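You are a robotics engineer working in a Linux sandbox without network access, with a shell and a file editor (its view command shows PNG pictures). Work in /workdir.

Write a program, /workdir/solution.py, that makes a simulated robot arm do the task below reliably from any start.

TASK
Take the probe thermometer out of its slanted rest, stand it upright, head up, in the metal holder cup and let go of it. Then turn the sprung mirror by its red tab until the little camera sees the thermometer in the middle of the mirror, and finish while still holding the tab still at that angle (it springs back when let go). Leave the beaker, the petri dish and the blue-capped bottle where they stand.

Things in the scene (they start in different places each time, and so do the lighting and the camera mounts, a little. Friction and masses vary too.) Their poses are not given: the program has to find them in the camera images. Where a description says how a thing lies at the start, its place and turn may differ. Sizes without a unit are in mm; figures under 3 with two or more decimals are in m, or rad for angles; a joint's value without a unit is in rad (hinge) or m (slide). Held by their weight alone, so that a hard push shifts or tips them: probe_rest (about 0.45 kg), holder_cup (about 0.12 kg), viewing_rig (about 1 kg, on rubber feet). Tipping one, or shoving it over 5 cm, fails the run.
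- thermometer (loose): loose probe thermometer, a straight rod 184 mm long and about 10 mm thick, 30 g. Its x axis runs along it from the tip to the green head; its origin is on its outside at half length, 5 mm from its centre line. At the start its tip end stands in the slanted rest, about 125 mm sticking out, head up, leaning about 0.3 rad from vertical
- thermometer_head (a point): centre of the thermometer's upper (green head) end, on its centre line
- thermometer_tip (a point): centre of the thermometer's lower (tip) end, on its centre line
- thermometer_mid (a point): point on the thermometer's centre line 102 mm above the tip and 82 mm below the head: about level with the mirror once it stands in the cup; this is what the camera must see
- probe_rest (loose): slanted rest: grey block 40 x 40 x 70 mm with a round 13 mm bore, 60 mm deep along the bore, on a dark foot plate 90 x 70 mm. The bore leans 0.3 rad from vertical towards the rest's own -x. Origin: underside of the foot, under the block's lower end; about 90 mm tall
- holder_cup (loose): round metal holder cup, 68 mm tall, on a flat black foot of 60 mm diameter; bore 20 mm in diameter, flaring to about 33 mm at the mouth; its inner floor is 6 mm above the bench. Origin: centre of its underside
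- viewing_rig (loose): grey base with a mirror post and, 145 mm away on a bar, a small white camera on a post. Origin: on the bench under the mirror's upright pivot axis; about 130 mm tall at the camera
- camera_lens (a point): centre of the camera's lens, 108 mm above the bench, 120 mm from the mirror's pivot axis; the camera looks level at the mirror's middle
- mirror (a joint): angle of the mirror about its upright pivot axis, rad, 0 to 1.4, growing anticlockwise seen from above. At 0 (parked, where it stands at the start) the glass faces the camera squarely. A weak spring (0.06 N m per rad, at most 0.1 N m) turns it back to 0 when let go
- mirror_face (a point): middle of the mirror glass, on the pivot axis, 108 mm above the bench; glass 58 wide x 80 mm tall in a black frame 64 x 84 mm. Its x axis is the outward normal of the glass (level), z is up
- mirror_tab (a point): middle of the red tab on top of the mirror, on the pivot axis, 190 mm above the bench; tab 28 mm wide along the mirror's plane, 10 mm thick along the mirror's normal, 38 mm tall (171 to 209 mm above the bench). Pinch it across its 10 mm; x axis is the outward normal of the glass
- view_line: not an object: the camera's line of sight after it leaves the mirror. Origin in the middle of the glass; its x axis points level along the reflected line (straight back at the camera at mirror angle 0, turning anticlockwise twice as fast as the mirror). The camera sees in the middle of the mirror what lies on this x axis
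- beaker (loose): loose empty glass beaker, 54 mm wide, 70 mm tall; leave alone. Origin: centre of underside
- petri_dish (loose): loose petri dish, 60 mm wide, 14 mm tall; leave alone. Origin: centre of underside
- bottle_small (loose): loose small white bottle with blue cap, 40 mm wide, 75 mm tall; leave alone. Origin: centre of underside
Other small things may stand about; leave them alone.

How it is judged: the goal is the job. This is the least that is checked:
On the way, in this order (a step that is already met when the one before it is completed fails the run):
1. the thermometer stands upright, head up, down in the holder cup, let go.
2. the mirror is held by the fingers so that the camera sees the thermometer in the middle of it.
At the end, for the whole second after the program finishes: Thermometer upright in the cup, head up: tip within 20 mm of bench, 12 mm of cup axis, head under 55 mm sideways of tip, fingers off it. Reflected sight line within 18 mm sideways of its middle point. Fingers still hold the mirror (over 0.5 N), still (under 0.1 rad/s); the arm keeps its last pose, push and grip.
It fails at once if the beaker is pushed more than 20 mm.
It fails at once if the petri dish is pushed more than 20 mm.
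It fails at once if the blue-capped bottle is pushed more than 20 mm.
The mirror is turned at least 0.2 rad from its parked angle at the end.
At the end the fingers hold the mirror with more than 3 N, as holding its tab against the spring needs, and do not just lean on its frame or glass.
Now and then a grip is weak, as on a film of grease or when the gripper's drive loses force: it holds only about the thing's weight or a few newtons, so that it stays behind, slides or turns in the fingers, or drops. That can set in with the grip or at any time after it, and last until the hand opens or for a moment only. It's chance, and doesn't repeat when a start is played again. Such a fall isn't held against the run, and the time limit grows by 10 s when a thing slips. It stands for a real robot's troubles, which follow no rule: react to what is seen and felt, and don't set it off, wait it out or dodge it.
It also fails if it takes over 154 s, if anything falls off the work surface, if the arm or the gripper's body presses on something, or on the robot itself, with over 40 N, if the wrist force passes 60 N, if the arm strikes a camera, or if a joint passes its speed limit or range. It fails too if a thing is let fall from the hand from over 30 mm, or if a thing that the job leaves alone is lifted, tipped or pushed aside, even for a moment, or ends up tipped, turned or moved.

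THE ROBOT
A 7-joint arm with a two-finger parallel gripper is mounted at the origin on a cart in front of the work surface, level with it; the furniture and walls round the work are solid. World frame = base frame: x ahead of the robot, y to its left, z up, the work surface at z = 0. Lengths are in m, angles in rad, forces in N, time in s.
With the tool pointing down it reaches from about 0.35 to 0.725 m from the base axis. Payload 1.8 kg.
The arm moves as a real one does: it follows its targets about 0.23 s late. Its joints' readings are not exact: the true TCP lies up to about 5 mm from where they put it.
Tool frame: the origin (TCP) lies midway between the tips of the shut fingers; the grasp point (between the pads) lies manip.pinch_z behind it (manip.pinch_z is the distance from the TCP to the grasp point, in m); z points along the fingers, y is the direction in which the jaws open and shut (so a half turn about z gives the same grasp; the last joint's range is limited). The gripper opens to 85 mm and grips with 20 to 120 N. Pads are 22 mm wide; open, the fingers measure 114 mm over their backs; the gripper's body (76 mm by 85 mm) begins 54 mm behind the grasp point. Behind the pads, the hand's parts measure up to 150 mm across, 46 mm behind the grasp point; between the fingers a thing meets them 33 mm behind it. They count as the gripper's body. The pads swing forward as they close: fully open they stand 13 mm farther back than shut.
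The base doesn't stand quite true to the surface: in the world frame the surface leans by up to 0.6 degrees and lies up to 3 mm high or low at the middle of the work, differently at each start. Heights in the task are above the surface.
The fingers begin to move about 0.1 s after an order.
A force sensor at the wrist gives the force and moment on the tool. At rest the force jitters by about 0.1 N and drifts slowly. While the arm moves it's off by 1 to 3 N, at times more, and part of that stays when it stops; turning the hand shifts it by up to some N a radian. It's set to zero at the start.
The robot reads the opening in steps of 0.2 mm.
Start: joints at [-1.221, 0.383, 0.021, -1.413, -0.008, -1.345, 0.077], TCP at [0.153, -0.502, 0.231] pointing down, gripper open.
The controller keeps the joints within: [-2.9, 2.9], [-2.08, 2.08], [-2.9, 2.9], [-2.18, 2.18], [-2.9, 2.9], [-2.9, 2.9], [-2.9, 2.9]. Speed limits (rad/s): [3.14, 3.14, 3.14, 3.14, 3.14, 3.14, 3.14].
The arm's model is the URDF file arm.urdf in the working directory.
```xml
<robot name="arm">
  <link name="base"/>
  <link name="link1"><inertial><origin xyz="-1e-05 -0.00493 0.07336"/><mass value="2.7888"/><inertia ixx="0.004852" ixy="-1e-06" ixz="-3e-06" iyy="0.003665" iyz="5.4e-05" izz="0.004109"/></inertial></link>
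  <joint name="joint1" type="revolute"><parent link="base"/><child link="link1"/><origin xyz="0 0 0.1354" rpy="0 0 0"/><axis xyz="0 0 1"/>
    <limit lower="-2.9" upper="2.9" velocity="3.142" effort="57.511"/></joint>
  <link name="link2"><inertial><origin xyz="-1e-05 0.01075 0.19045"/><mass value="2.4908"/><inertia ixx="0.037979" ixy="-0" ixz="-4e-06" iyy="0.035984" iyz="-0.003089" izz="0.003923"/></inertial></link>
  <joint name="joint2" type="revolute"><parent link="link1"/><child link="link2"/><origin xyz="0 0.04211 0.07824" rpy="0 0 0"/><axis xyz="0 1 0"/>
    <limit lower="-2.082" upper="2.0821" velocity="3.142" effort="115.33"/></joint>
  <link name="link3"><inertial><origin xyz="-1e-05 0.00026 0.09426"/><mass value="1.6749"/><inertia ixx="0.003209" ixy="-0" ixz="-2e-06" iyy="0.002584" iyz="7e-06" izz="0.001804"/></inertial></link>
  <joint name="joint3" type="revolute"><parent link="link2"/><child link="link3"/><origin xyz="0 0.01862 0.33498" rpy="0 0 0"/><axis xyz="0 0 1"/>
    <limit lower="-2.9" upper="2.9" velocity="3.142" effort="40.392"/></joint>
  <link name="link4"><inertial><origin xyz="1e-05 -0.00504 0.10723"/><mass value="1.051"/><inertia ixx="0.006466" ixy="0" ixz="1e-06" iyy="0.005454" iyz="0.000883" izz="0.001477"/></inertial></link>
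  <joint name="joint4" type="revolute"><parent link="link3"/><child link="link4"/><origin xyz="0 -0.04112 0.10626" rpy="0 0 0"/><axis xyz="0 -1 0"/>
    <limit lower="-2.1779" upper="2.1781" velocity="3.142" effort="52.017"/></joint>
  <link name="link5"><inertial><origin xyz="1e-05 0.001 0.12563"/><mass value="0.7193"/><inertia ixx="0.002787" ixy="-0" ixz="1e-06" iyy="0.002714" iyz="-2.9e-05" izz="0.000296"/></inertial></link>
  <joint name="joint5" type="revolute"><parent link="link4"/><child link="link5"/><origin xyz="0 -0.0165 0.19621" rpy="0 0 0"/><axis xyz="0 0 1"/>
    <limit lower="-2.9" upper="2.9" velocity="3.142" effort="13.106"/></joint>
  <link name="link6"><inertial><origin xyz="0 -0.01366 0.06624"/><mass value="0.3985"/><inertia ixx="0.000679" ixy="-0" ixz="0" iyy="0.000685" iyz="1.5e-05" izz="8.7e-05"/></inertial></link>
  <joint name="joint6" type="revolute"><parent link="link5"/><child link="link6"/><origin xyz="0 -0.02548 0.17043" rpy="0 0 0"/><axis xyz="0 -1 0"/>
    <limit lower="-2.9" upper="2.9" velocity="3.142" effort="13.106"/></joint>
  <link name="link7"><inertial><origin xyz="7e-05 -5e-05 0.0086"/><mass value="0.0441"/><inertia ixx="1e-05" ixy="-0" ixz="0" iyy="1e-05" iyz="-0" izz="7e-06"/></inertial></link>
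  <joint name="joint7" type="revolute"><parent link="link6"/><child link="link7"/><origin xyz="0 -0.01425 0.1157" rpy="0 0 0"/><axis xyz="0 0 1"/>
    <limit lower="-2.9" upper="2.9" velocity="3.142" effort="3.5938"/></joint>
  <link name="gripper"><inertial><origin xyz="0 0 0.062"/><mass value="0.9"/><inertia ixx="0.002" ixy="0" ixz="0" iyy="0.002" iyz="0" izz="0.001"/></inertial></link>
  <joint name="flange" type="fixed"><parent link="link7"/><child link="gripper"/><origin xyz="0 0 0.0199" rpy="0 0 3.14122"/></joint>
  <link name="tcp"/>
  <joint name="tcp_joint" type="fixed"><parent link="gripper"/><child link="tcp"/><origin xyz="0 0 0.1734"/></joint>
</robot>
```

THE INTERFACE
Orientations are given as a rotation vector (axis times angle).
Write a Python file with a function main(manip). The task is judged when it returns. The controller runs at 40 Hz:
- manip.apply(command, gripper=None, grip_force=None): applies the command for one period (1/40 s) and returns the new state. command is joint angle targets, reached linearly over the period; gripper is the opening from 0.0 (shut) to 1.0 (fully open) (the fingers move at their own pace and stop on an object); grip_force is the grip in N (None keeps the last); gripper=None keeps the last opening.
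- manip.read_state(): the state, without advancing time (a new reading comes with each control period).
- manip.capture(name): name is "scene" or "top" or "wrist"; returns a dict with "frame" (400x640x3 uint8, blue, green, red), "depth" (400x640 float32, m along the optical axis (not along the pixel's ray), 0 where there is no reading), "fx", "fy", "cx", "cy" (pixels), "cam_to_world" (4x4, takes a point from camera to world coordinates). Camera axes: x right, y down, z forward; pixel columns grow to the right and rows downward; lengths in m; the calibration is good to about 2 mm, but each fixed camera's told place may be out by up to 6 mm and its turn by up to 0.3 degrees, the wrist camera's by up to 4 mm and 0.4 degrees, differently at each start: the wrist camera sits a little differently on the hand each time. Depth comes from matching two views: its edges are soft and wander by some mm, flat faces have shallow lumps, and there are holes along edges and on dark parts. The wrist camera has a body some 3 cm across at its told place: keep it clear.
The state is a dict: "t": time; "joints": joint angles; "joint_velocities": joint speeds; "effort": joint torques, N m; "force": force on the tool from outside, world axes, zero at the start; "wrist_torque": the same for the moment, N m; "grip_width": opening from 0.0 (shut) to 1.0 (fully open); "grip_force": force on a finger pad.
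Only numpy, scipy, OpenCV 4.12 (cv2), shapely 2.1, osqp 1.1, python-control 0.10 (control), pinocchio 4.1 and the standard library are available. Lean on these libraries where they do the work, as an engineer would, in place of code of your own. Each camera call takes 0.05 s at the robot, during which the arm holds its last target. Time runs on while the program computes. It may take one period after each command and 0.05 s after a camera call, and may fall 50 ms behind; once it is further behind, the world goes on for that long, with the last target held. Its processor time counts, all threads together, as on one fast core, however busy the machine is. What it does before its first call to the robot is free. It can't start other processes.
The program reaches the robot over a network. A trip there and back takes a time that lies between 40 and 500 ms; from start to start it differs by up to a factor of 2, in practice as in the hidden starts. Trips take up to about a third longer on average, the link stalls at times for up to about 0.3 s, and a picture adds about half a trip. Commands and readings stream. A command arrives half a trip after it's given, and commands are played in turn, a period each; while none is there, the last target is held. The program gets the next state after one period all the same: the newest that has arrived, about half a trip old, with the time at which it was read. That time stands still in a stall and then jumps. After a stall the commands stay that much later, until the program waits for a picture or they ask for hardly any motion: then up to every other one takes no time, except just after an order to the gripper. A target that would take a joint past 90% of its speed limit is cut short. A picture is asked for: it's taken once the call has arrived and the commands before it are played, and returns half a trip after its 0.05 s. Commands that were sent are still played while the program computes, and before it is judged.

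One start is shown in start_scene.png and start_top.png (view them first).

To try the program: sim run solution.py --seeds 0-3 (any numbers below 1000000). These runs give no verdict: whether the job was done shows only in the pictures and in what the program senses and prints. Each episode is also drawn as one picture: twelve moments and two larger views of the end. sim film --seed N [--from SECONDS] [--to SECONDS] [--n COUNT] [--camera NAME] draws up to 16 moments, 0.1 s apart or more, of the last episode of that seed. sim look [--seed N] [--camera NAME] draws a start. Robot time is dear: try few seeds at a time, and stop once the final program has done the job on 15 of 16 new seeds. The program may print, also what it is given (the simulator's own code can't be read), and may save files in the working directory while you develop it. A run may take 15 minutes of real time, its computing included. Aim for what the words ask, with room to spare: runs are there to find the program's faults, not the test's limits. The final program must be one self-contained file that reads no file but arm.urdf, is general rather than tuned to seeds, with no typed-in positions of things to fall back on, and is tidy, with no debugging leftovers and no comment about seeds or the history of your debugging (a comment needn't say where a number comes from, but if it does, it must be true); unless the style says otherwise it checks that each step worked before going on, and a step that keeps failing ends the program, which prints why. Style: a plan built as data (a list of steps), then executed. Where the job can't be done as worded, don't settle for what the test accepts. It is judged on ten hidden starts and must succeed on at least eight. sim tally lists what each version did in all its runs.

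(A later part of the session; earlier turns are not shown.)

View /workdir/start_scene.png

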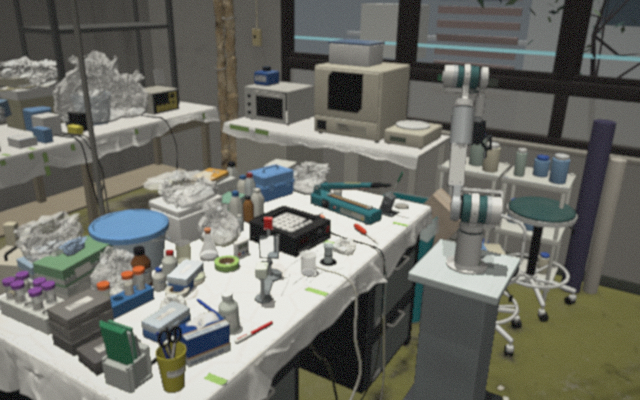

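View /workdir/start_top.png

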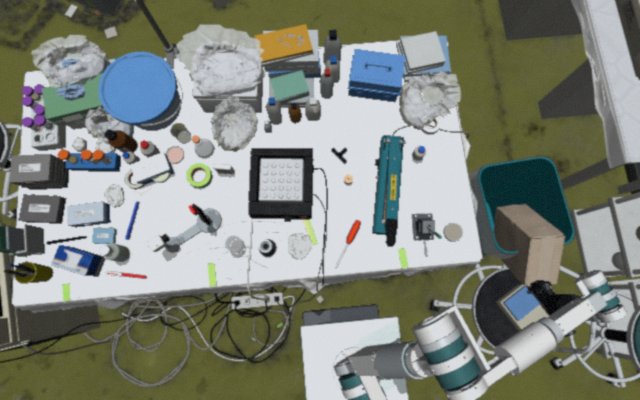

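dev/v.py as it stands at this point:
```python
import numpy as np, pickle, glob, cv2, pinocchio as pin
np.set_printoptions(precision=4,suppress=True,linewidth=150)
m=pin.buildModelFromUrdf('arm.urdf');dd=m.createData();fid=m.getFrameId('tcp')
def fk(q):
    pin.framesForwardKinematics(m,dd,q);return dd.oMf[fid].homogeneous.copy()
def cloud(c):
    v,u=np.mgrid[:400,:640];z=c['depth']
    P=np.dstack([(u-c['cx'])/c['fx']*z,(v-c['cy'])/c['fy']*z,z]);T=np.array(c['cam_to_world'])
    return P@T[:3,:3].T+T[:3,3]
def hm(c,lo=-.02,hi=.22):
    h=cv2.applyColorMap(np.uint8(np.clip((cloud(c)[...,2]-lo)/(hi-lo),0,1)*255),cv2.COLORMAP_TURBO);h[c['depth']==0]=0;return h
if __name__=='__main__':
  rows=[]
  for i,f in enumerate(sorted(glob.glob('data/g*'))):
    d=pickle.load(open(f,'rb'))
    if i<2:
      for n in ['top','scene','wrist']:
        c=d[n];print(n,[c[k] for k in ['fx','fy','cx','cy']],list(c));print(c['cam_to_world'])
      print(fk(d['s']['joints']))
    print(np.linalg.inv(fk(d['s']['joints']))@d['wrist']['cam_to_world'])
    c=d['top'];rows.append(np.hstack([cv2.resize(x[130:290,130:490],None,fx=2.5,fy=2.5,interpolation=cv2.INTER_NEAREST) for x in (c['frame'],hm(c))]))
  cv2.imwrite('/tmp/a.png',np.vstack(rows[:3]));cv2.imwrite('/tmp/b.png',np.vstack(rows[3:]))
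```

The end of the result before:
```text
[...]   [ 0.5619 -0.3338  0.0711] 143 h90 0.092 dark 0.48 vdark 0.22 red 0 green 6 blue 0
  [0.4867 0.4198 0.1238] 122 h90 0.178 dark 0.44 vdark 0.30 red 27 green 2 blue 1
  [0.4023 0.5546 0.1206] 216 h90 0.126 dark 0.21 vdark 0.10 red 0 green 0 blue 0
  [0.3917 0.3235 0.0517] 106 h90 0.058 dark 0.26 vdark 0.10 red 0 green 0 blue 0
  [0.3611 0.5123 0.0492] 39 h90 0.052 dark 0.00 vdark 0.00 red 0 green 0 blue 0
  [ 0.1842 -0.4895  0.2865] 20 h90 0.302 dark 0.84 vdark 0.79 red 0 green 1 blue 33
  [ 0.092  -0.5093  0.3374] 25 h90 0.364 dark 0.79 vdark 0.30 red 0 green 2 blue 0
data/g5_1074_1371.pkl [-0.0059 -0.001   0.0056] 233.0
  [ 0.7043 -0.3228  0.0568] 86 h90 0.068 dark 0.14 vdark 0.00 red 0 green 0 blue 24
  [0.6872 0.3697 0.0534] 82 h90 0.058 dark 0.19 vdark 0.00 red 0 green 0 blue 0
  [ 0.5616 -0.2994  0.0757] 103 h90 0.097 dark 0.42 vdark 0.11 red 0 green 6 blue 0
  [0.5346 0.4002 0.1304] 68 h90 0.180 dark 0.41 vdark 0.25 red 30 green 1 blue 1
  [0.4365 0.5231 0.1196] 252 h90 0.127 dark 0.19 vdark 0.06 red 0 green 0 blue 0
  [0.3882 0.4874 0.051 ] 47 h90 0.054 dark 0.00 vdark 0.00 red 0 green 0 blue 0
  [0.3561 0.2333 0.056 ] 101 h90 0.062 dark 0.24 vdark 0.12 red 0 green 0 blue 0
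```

```bash
cd /workdir; cat > dev/survey.py <<'E'
import numpy as np, pickle, time, os, cv2, pinocchio as pin
from scipy import ndimage as ni
from scipy.spatial.transform import Rotation as Rot
m=pin.buildModelFromUrdf('arm.urdf');dd=m.createData();fid=m.getFrameId('tcp')
def fk(q):
    pin.framesForwardKinematics(m,dd,q);return dd.oMf[fid].homogeneous.copy()
def ik(T,q):
    q=q.copy()
    for i in range(60):
        C=fk(q);e=np.r_[T[:3,3]-C[:3,3],pin.log3(T[:3,:3]@C[:3,:3].T)]
        J=pin.computeFrameJacobian(m,dd,q,fid,pin.LOCAL_WORLD_ALIGNED)
        Ji=J.T@np.linalg.inv(J@J.T+1e-4*np.eye(6));g=np.zeros(7);g[2]=-q[2]*.3
        dq=Ji@e+(np.eye(7)-Ji@J)@g;q+=dq*min(1,.3/abs(dq).max())
    assert np.linalg.norm(e)<1e-3,(e,q)
    assert (abs(q)<np.array([2.9,2.08,2.9,2.18,2.9,2.9,2.9])).all(),q
    return q
def cloud(c):
    v,u=np.mgrid[:400,:640];z=c['depth']
    P=np.dstack([(u-c['cx'])/c['fx']*z,(v-c['cy'])/c['fy']*z,z]);T=np.array(c['cam_to_world'])
    return P@T[:3,:3].T+T[:3,3]
def pose(p,yaw,tilt=0):
    T=np.eye(4);T[:3,:3]=Rot.from_euler('ZYX',[yaw,tilt,np.pi]).as_matrix();T[:3,3]=p;return T
def main(manip):
    c=manip.capture('top');P=cloud(c);ok=c['depth']>0;r=np.hypot(P[...,0],P[...,1]);hsv=cv2.cvtColor(c['frame'],cv2.COLOR_BGR2HSV).astype(int)
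    lab,n=ni.label(ok&(P[...,2]>.04)&(r<.8)&(r>.28),np.ones((3,3)));B=[]
    for i in range(1,n+1):
        k=lab==i
        if 50<k.sum()<300:
            h,s,v=hsv[ni.binary_dilation(k,iterations=4)].T
            B.append((np.median(P[k],0),np.percentile(P[k][:,2],90),(v<115).mean(),(v<70).mean(),(((h<8)|(h>172))&(s>150)&(v>80)).sum()))
    rest=max([b for b in B if .075<b[1]<.115],key=lambda b:b[2])[0]
    cup=max([b for b in B if b[1]<.07],key=lambda b:b[3])[0]
    mir=max([b for b in B if b[1]>.13],key=lambda b:b[4])[0]
    print(rest,cup,mir)
    q=manip.read_state()['joints'].copy();log=[];out={'top':c,'views':[],'pos':(rest,cup,mir)}
    def go(T,g=None):
        nonlocal q
        q1=ik(T,q);n=int(40*max(1,abs(q1-q).max()*1.2))
        for k in range(n+35):
            s=min(1,(k+1)/n);s=s**3*(10-15*s+6*s*s);qq=q+(q1-q)*s
            log.append((qq,manip.apply(qq,g)))
        q=q1
    def shot():
        out['views'].append((manip.capture('wrist'),manip.read_state(),q.copy()))
    az=lambda p:np.arctan2(p[1],p[0])
    e=lambda a:np.array([np.cos(a),np.sin(a),0])
    go(pose([.17,-.5,.34],-1.25))
    a=az(rest);b=rest*[1,1,0]
    for da,t in ((-1.3,.5),(0,0),(1.3,.5)):
        T=pose([0,0,0],a+da,t);T[:3,3]=b-.03*e(a)+[0,0,.16]-T[:3,2]*.13;go(T);shot()
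    go(pose([.45,0,.36],0),0.0)
    b=cup*[1,1,0];a=az(cup)
    go(pose(b+[0,0,.26],a-1.3));shot()
    go(pose(b+[0,0,.26],a+1.3),1.0);shot()
    b=mir*[1,1,0]
    go(pose(b+[-.03,.03,.28],a+1.3));shot()
    go(pose(b+[-.03,.03,.28],a-1.3));shot()
    out['log']=log
    pickle.dump(out,open(f'data/s_{int(rest[0]*1000)}.pkl','wb'))
E
time sim run dev/survey.py --seeds 1-2; ls data pics
```

```text
seed 1: stopped at 11.28 s: the program stopped with an error, or used up its computing time (11.28 s)
  peaks (forces smoothed over 0.04 s; joint_speed as a share of its limit): {'wrist_N': 1.99, 'joint_speed': 0.52}
  printed:
    Traceback (most recent call last):
      File "/workdir/dev/survey.py", line 51, in main
        go(pose([.45,0,.36],0),0.0)
        ~~^^^^^^^^^^^^^^^^^^^^^^^^^
      File "/workdir/dev/survey.py", line 38, in go
        q1=ik(T,q);n=int(40*max(1,abs(q1-q).max()*1.2))
      File "/workdir/dev/survey.py", line 15, in ik
        assert (abs(q)<np.array([2.9,2.08,2.9,2.18,2.9,2.9,2.9])).all(),q
               ~~~~~~~~~~~~~~~~~~~~~~~~~~~~~~~~~~~~~~~~~~~~~~~~~~~~~~^^
    AssertionError: [ 0.11306902  1.35619142  0.05511476  1.26191359 -0.52147534 -3.03333336
     -0.39375272]
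    [ 0.62210022 -0.28334177  0.07306979] [0.41879456 0.19259994 0.04970961] [0.51569456 0.42575516 0.0954243 ]
seed 2: ran (30.24 s)
  peaks (forces smoothed over 0.04 s; joint_speed as a share of its limit): {'wrist_N': 1.72, 'joint_speed': 0.5}
  printed:
    [ 0.51066599 -0.35572795  0.06688396] [0.46795483 0.23574331 0.04941217] [0.58485863 0.39484831 0.10131132]
seed 1 drawn, picture: /workdir/pics/film_8_1.png
seed 2 drawn, picture: /workdir/pics/film_8_2.png
2 run
data:
g0_1042_81982.pkl
g1_1045_82428.pkl
g2_1044_83317.pkl
g3_1047_85421.pkl
g4_1077_463.pkl
g5_1074_1371.pkl
s_510.pkl

pics:
film_8_1.png
film_8_2.png
look_1.png
look_2.png
look_3.png
look_4.png
look_5.png

real	1m51.325s
user	0m0.039s
sys	0m0.019s
```

```bash
cd /workdir; cat > dev/v2.py <<'E'
import sys; sys.path.insert(0,'dev')
from v import *
import matplotlib; matplotlib.use('Agg'); import matplotlib.pyplot as plt
d=pickle.load(open('data/s_510.pkl','rb'))
rows=[np.hstack([c['frame'],hm(c)]) for c,s,q in d['views']]
cv2.imwrite('/tmp/a.png',np.vstack(rows[:3]));cv2.imwrite('/tmp/b.png',np.vstack(rows[3:]))
for c,s,q in d['views']: print(q,s['joints']-q,(fk(s['joints'])-fk(q))[:3,3],s['force'],(np.linalg.inv(fk(s['joints']))@c['cam_to_world'])[:3,3])
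L=d['log'];t=[s['t'] for q,s in L]
f,a=plt.subplots(4,figsize=(16,12))
a[0].plot([(s['joints']-q) for q,s in L]);a[0].set_ylim(-.02,.02)
a[1].plot([(fk(s['joints'])-fk(q))[:3,3] for q,s in L]);a[1].set_ylim(-.01,.01)
a[2].plot([s['force'] for q,s in L]);a[3].plot([s['grip_width'] for q,s in L]);a[3].plot([s['grip_force']/50 for q,s in L]);plt.savefig('/tmp/c.png')
E
python3 dev/v2.py
```

View /tmp/a.png

View /tmp/b.png

View /tmp/c.png

View /workdir/pics/film_8_2.png

```text
[-0.8635  0.7864  0.     -0.6825  0.4545 -1.9057  1.1461] [-0.     -0.     -0.      0.     -0.0003  0.      0.0007] [-0.0001 -0.0001 -0.    ] [-0.5854 -0.6789 -0.4016] [ 0.0648 -0.0142 -0.1434]
[-0.5466  0.5341  0.     -1.0215 -0.     -1.586   0.0622] [-0.      0.      0.0002  0.      0.0003 -0.0001 -0.0004] [ 0.0001  0.0001 -0.    ] [-0.1011  0.619  -0.0226] [ 0.0647 -0.0148 -0.1432]
[-0.2566  0.7865  0.     -0.7739 -0.4189 -1.8637 -1.0126] [-0.     -0.     -0.0007 -0.      0.0001  0.      0.    ] [-0.0001 -0.0002  0.0001] [-0.9191  1.4138 -0.5081] [ 0.0646 -0.0143 -0.1432]
[ 0.5366  0.3718  0.     -1.3515 -0.     -1.4182  1.3703] [-0.     -0.      0.0004  0.0001  0.      0.0002  0.    ] [0.     0.0002 0.    ] [-0.0151  0.4744  0.0865] [ 0.0647 -0.0144 -0.1433]
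[ 0.5366  0.3718  0.     -1.3515 -0.     -1.4182 -1.2297] [ 0.      0.     -0.0001 -0.0005 -0.     -0.0002 -0.0007] [-0.0002 -0.0002 -0.0002] [-2.2156  1.0638 -0.0509] [ 0.0646 -0.0143 -0.1432]
[ 0.7059  0.8989  0.     -0.3937 -0.     -1.849  -1.0604] [-0.     -0.      0.0001 -0.     -0.0002  0.      0.0003] [ 0. -0.  0.] [-2.3418  0.8866  0.2547] [ 0.0646 -0.0143 -0.1432]
[ 0.7059  0.8989 -0.     -0.3937  0.     -1.849   1.5396] [-0.     -0.      0.0001 -0.      0.0001  0.      0.0005] [-0.  0. -0.] [0.1228 0.1767 0.0717] [ 0.0646 -0.0143 -0.1432]
```

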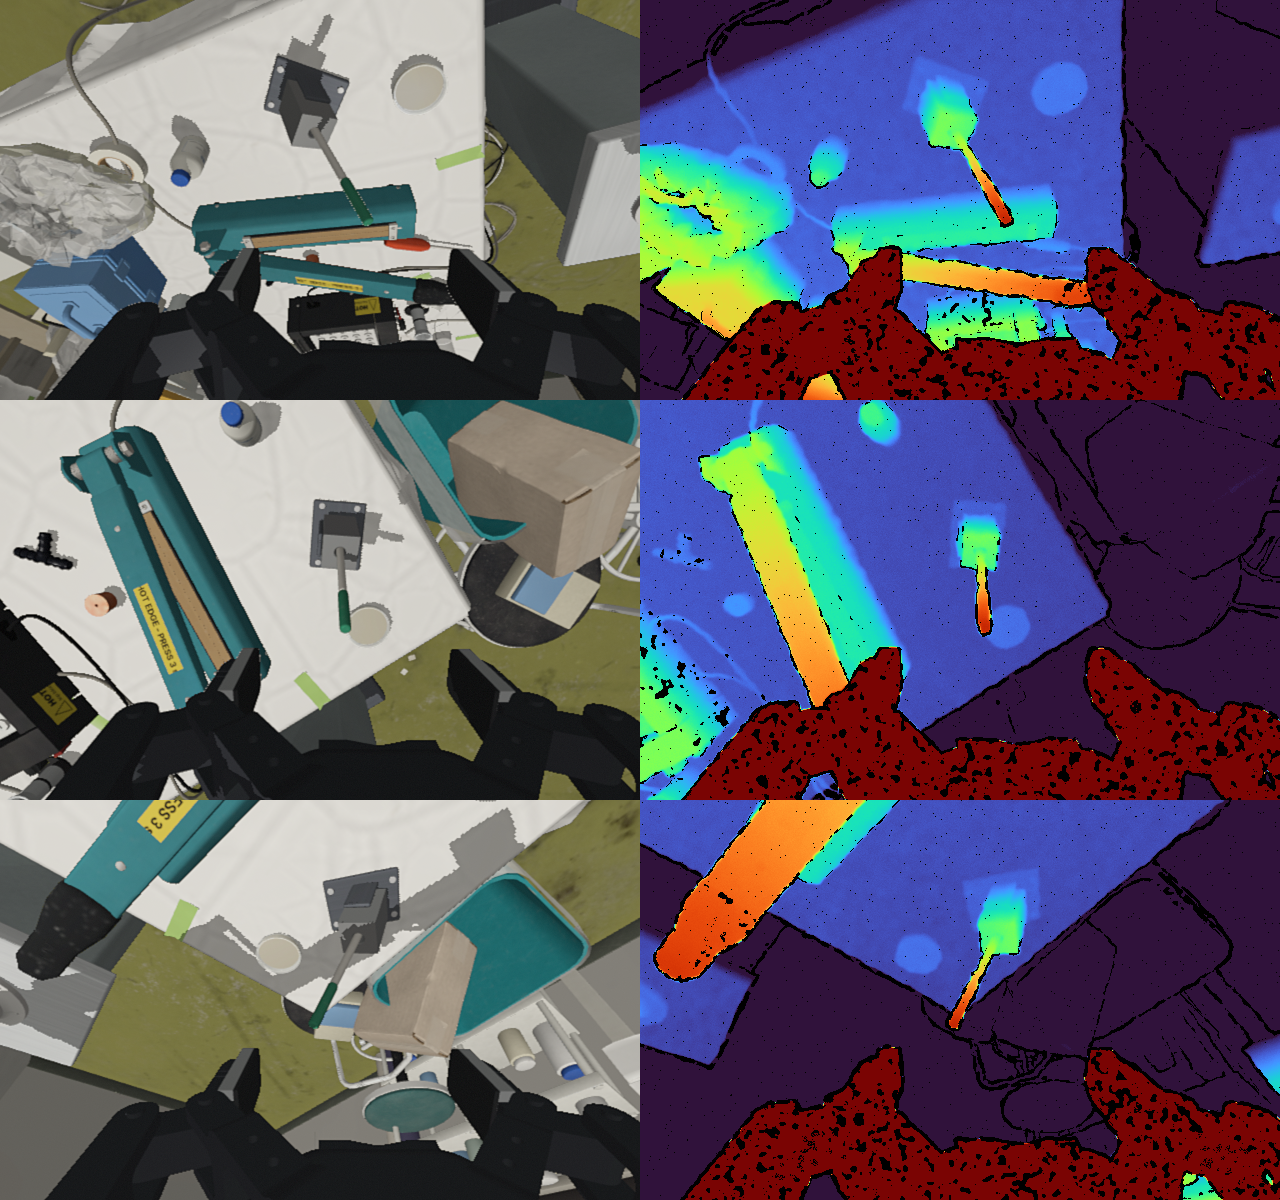

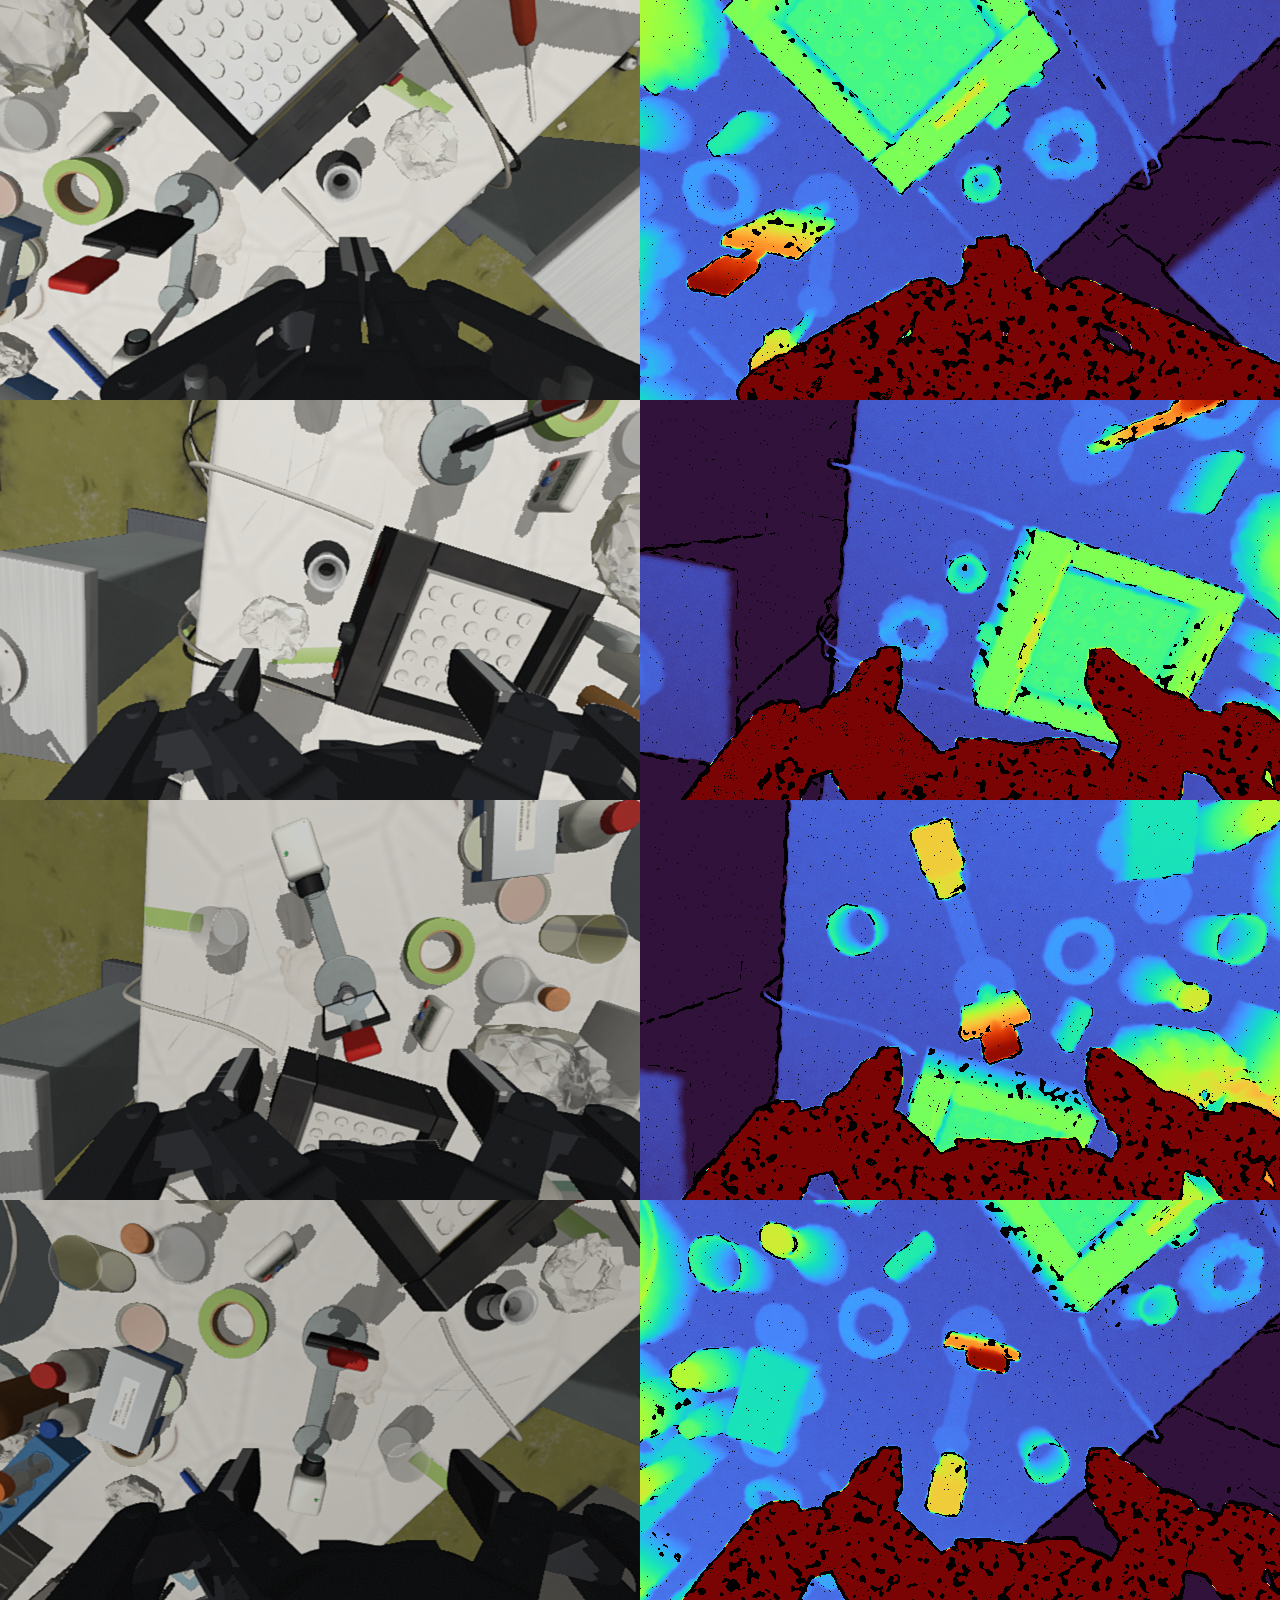

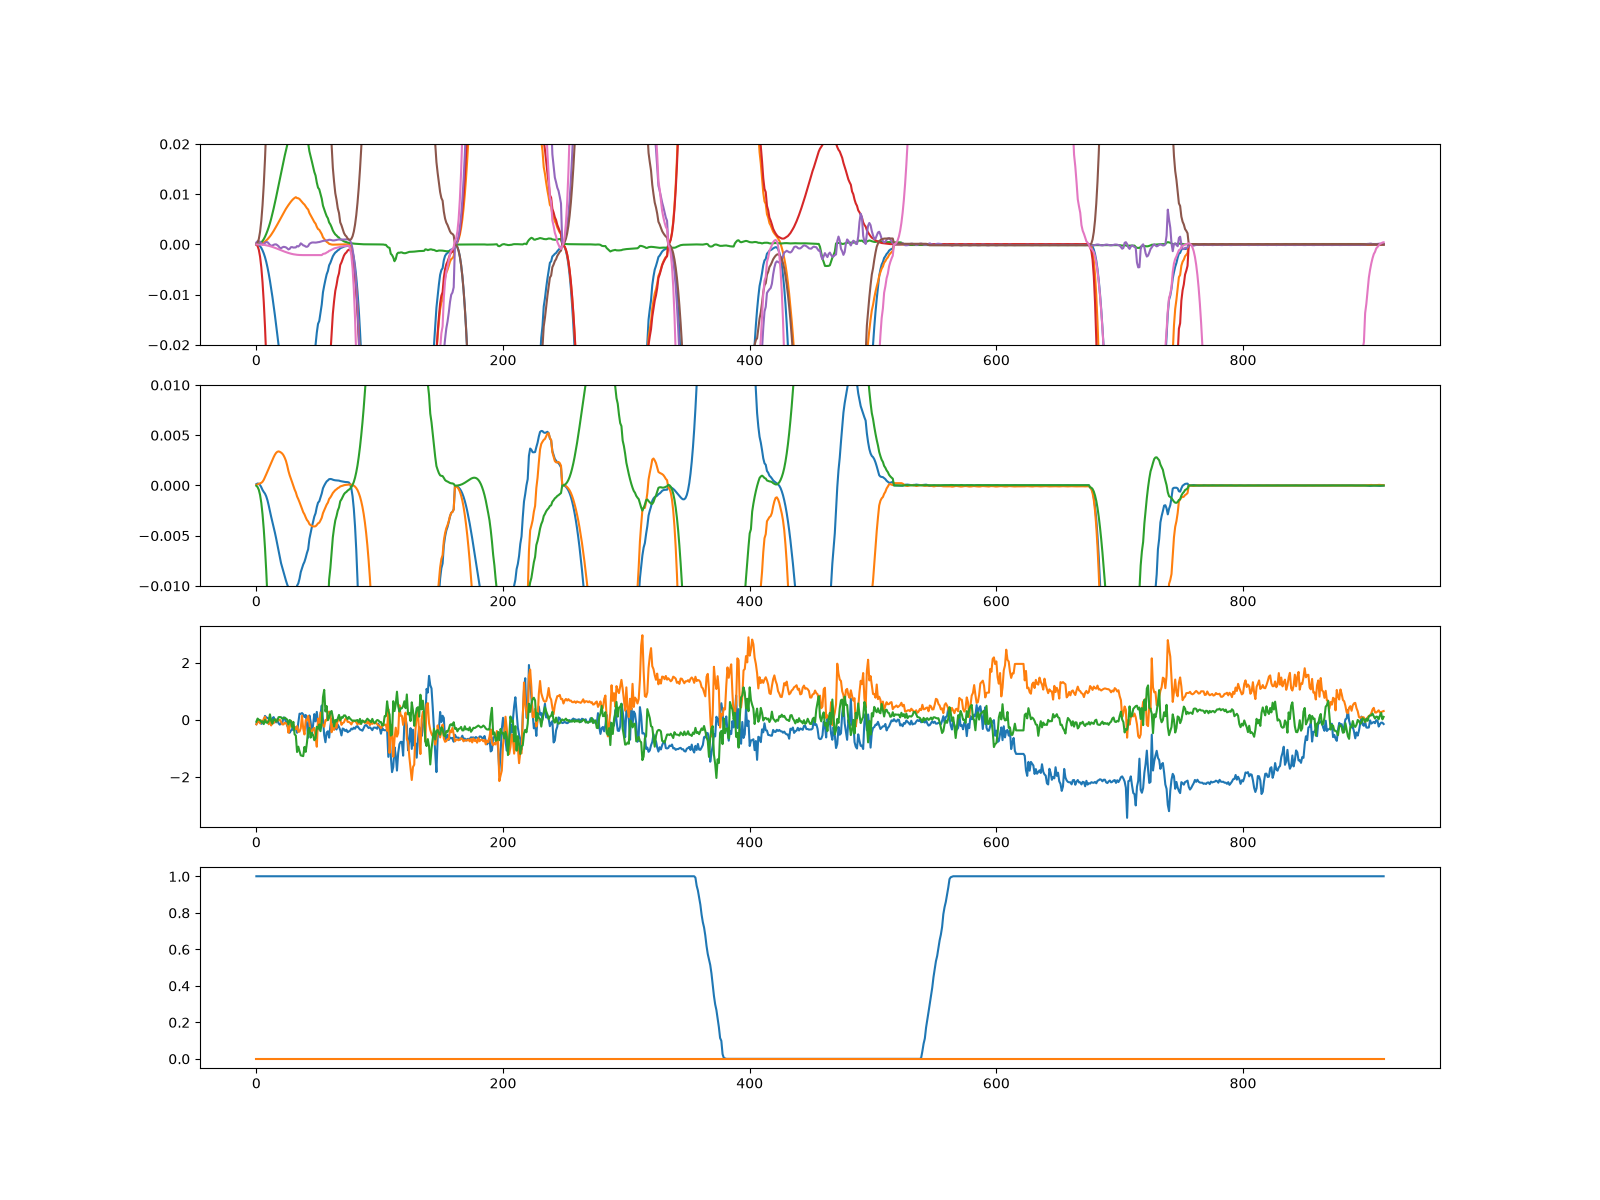

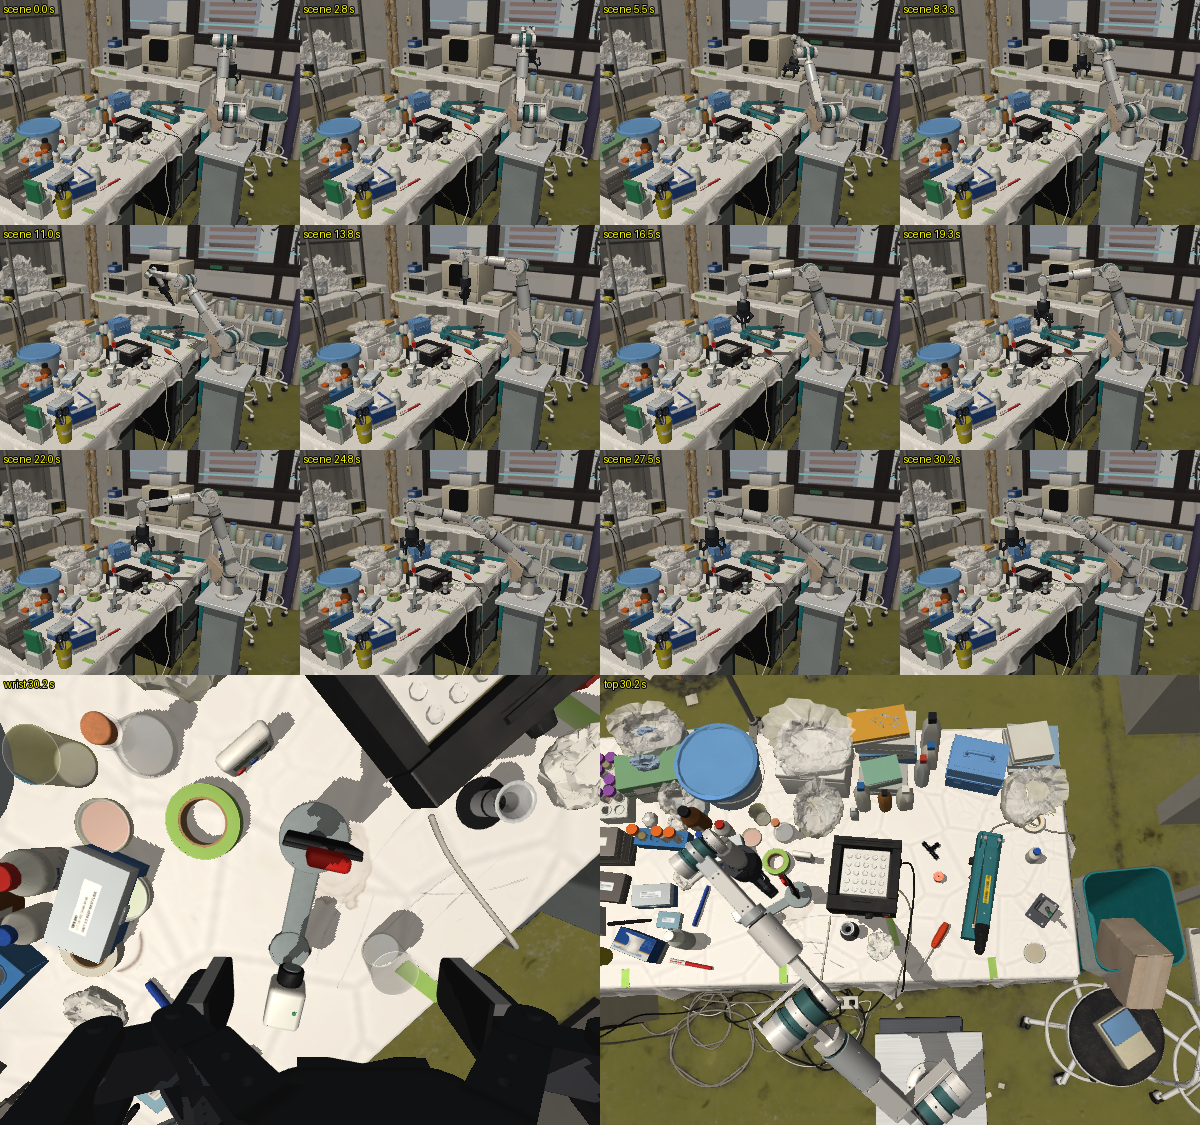

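```bash
cd /workdir; cat > dev/v3.py <<'E'
import sys; sys.path.insert(0,'dev')
from v import *
import matplotlib; matplotlib.use('Agg'); import matplotlib.pyplot as plt
d=pickle.load(open('data/s_510.pkl','rb'));rest,cup,mir=d['pos']
f,a=plt.subplots(3,4,figsize=(20,15))
for i,(c,s,q) in enumerate(d['views']):
    P=cloud(c);ok=c['depth']>0;col=c['frame'][...,::-1]/255
    b=ok&(abs(P[...,2])<.01)&(c['depth']<.6);A=np.c_[P[b][:,:2],np.ones(b.sum())];co=np.linalg.lstsq(A,P[b][:,2],rcond=None)[0];print(i,co,np.median(P[b][:,2]))
    if i<3:
        k=ok&(np.linalg.norm(P[...,:2]-rest[:2],axis=2)<.08)&(P[...,2]>.06)&(P[...,2]<.22)
        a[0,0].plot(P[k][:,0],P[k][:,1],'.',ms=2);a[0,1].plot(P[k][:,0],P[k][:,2],'.',ms=2);a[0,2].plot(P[k][:,1],P[k][:,2],'.',ms=2)
        if i==0:a[0,3].scatter(P[k][:,0],P[k][:,2],c=col[k],s=8)
        k&=P[...,2]>.11;p=P[k];u=np.linalg.svd(p-p.mean(0),full_matrices=False)[2][0];u*=np.sign(u[2]);print(' rod',u,np.arccos(u[2]),p.mean(0)+u*np.percentile((p-p.mean(0))@u,99))
        hsv=cv2.cvtColor(c['frame'],cv2.COLOR_BGR2HSV);print(np.percentile(hsv[k&(P[...,2]>.175)],[10,50,90],axis=0),np.percentile(hsv[k&(P[...,2]<.14)],[10,50,90],axis=0))
    if i in(3,4,6):
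        k=ok&(np.linalg.norm(P[...,:2]-cup[:2],axis=2)<.03)&(P[...,2]>.055)&(P[...,2]<.08)
        a[1,0].plot(P[k][:,0],P[k][:,1],'.',ms=3);a[1,1].plot(P[k][:,0],P[k][:,2],'.',ms=3)
    if i in(3,5,6):
        k=ok&(np.linalg.norm(P[...,:2]-mir[:2],axis=2)<.05)&(P[...,2]>.19)&(P[...,2]<.22)
        a[1,2].plot(P[k][:,0],P[k][:,1],'.',ms=3)
        k=ok&(np.linalg.norm(P[...,:2]-mir[:2],axis=2)<.05)&(P[...,2]>.1)&(P[...,2]<.22)
        a[1,3].plot(P[k][:,0],P[k][:,2],'.',ms=2)
        k=ok&(np.linalg.norm(P[...,:2]-mir[:2],axis=2)<.2)&(P[...,2]>.11)&(P[...,2]<.22)
        a[2,0].plot(P[k][:,0],P[k][:,1],'.',ms=1)
        if i>3: a[2,i-4].scatter(P[k][:,0],P[k][:,1],c=col[k],s=5);a[2,3].plot(P[k][:,1],P[k][:,2],'.',ms=1)
for x in a.flat:x.set_aspect('equal');x.grid()
plt.tight_layout();plt.savefig('/tmp/c.png',dpi=90)
V=[v[0]['frame'] for v in d['views']]
z=lambda im,u,v:cv2.resize(im[v-60:v+60,u-60:u+60],None,fx=4,fy=4,interpolation=cv2.INTER_CUBIC)
cv2.imwrite('/tmp/a.png',np.vstack([np.hstack([z(V[0],335,170),z(V[1],340,180),z(V[4],326,165)]),np.hstack([z(V[5],305,62),z(V[5],355,220),z(V[6],340,150)])]))
E
python3 dev/v3.py
```

View /tmp/c.png

View /tmp/a.png

```text
0 [0.0095 0.0099 0.0004] 0.0022304791762304266
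 rod [-0.2995  0.1639  0.9399] 0.3484039458198563 [ 0.4652 -0.3278  0.1973]
[[ 76.  145.   67. ]
 [ 77.  154.   70. ]
 [ 78.  160.   96.2]] [[ 18.  19. 106.]
 [ 20.  21. 115.]
 [ 23.  24. 123.]]
1 [ 0.0065  0.0091 -0.001 ] 0.0005388965440676075
 rod [-0.2745  0.2156  0.9371] 0.3565658355641971 [ 0.4627 -0.3266  0.1957]
[[ 73.  77.  67.]
 [ 77. 154.  83.]
 [ 78. 167. 130.]] [[ 18.   16.   99. ]
 [ 21.   21.  119. ]
 [ 25.   23.  147.5]]
2 [ 0.0074  0.0097 -0.0006] -0.00020038791511703402
 rod [-0.2653  0.2397  0.9339] 0.3655778747336525 [ 0.4635 -0.3294  0.1953]
[[ 76.  145.7  70. ]
 [ 77.  152.   77. ]
 [ 78.  159.   80. ]] [[ 18.   18.  115. ]
 [ 20.5  20.  126. ]
 [ 22.5  22.  129. ]]
3 [ 0.0035  0.0114 -0.0014] 0.0032574704742511507
4 [ 0.0062  0.0136 -0.0032] 0.0034385916409641337
5 [ 0.0039  0.0153 -0.0038] 0.005382997424344782
6 [-0.0013  0.0122  0.0004] 0.0049178590896422625
```

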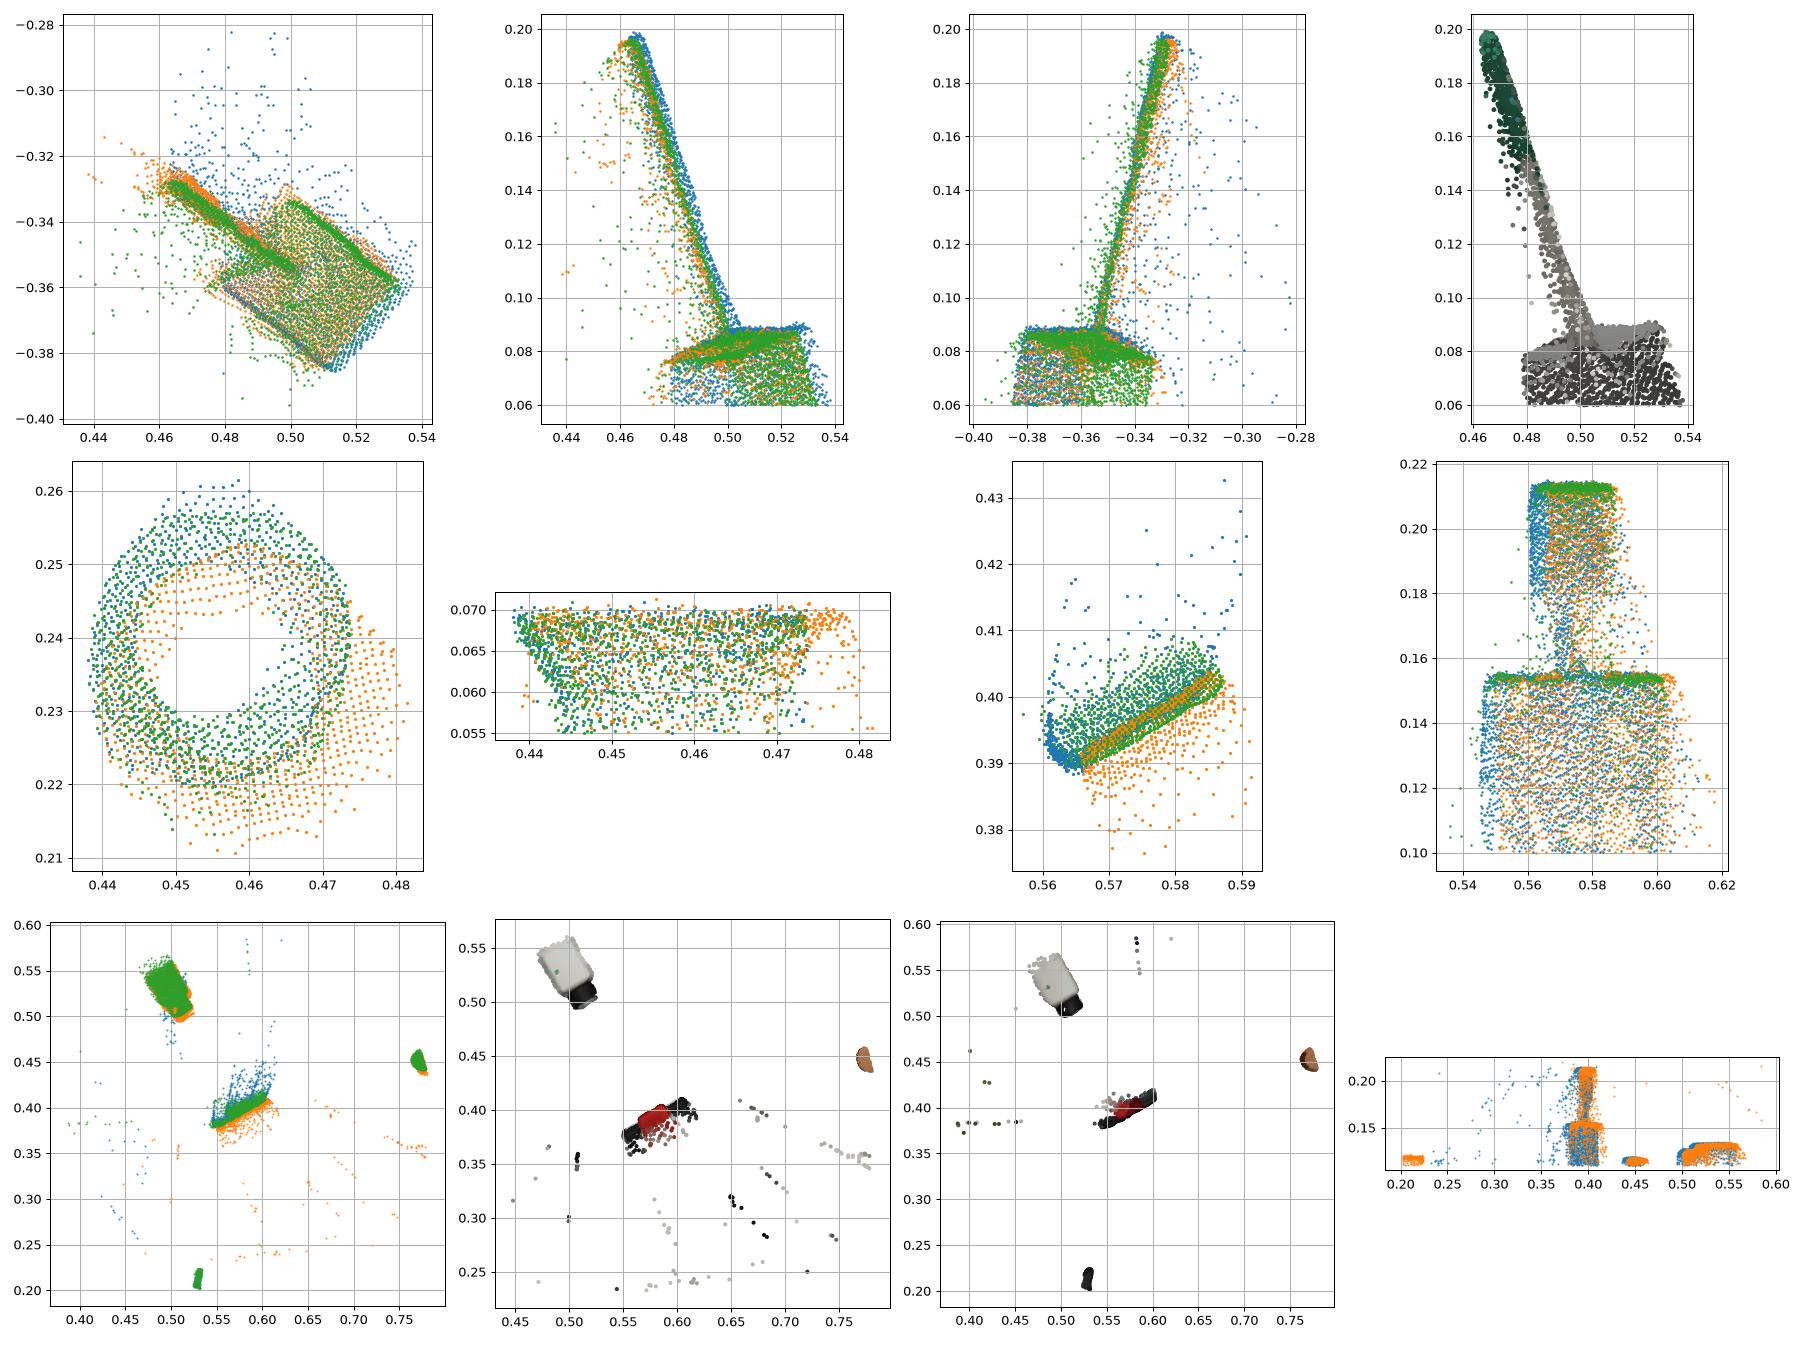

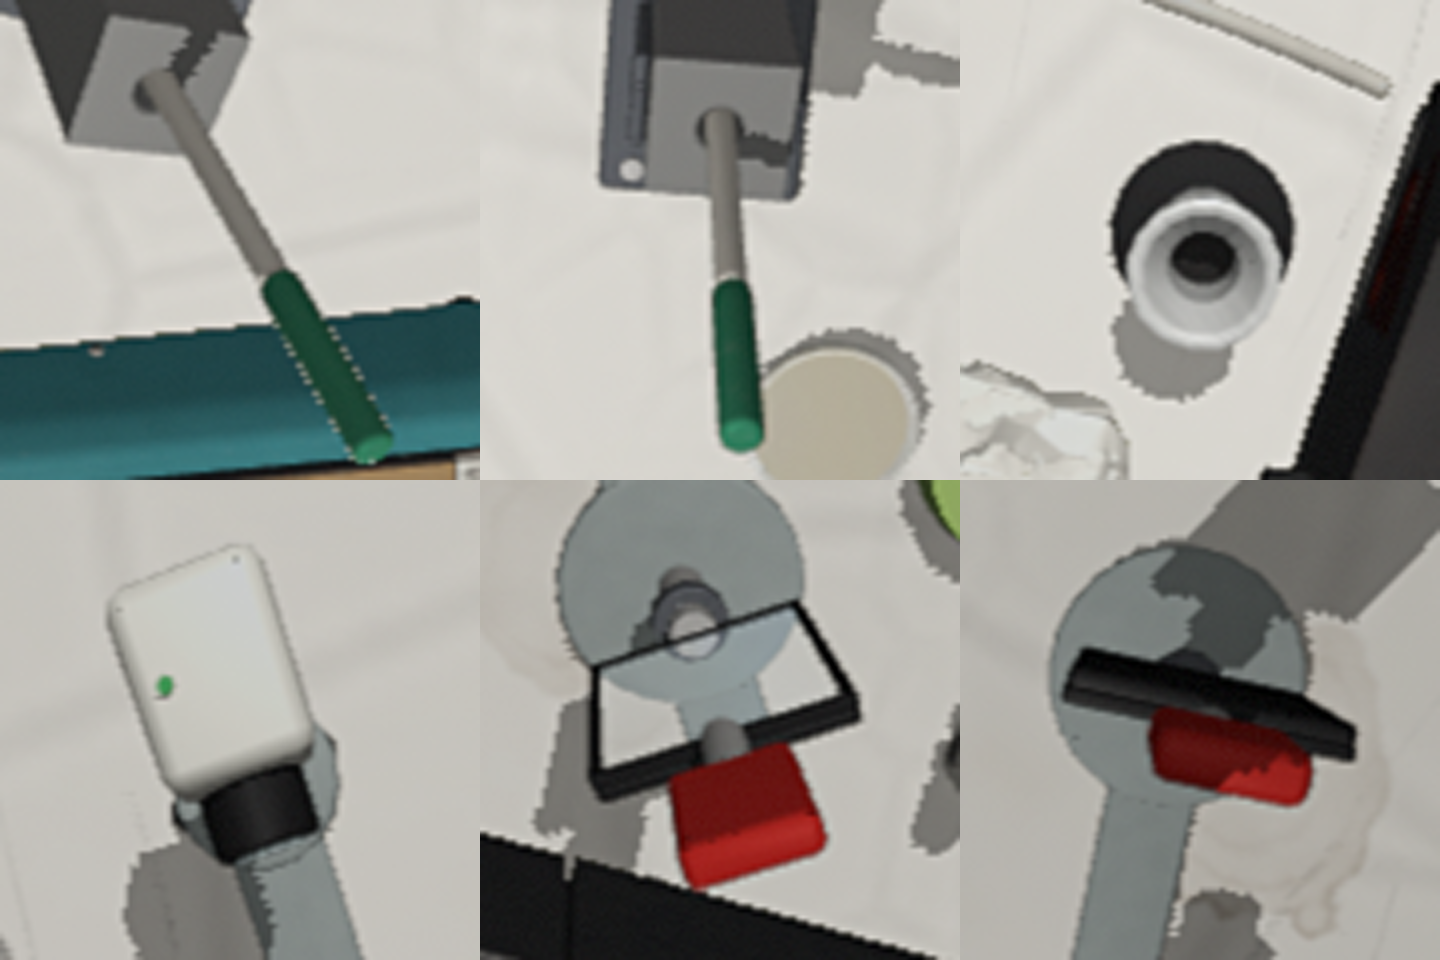

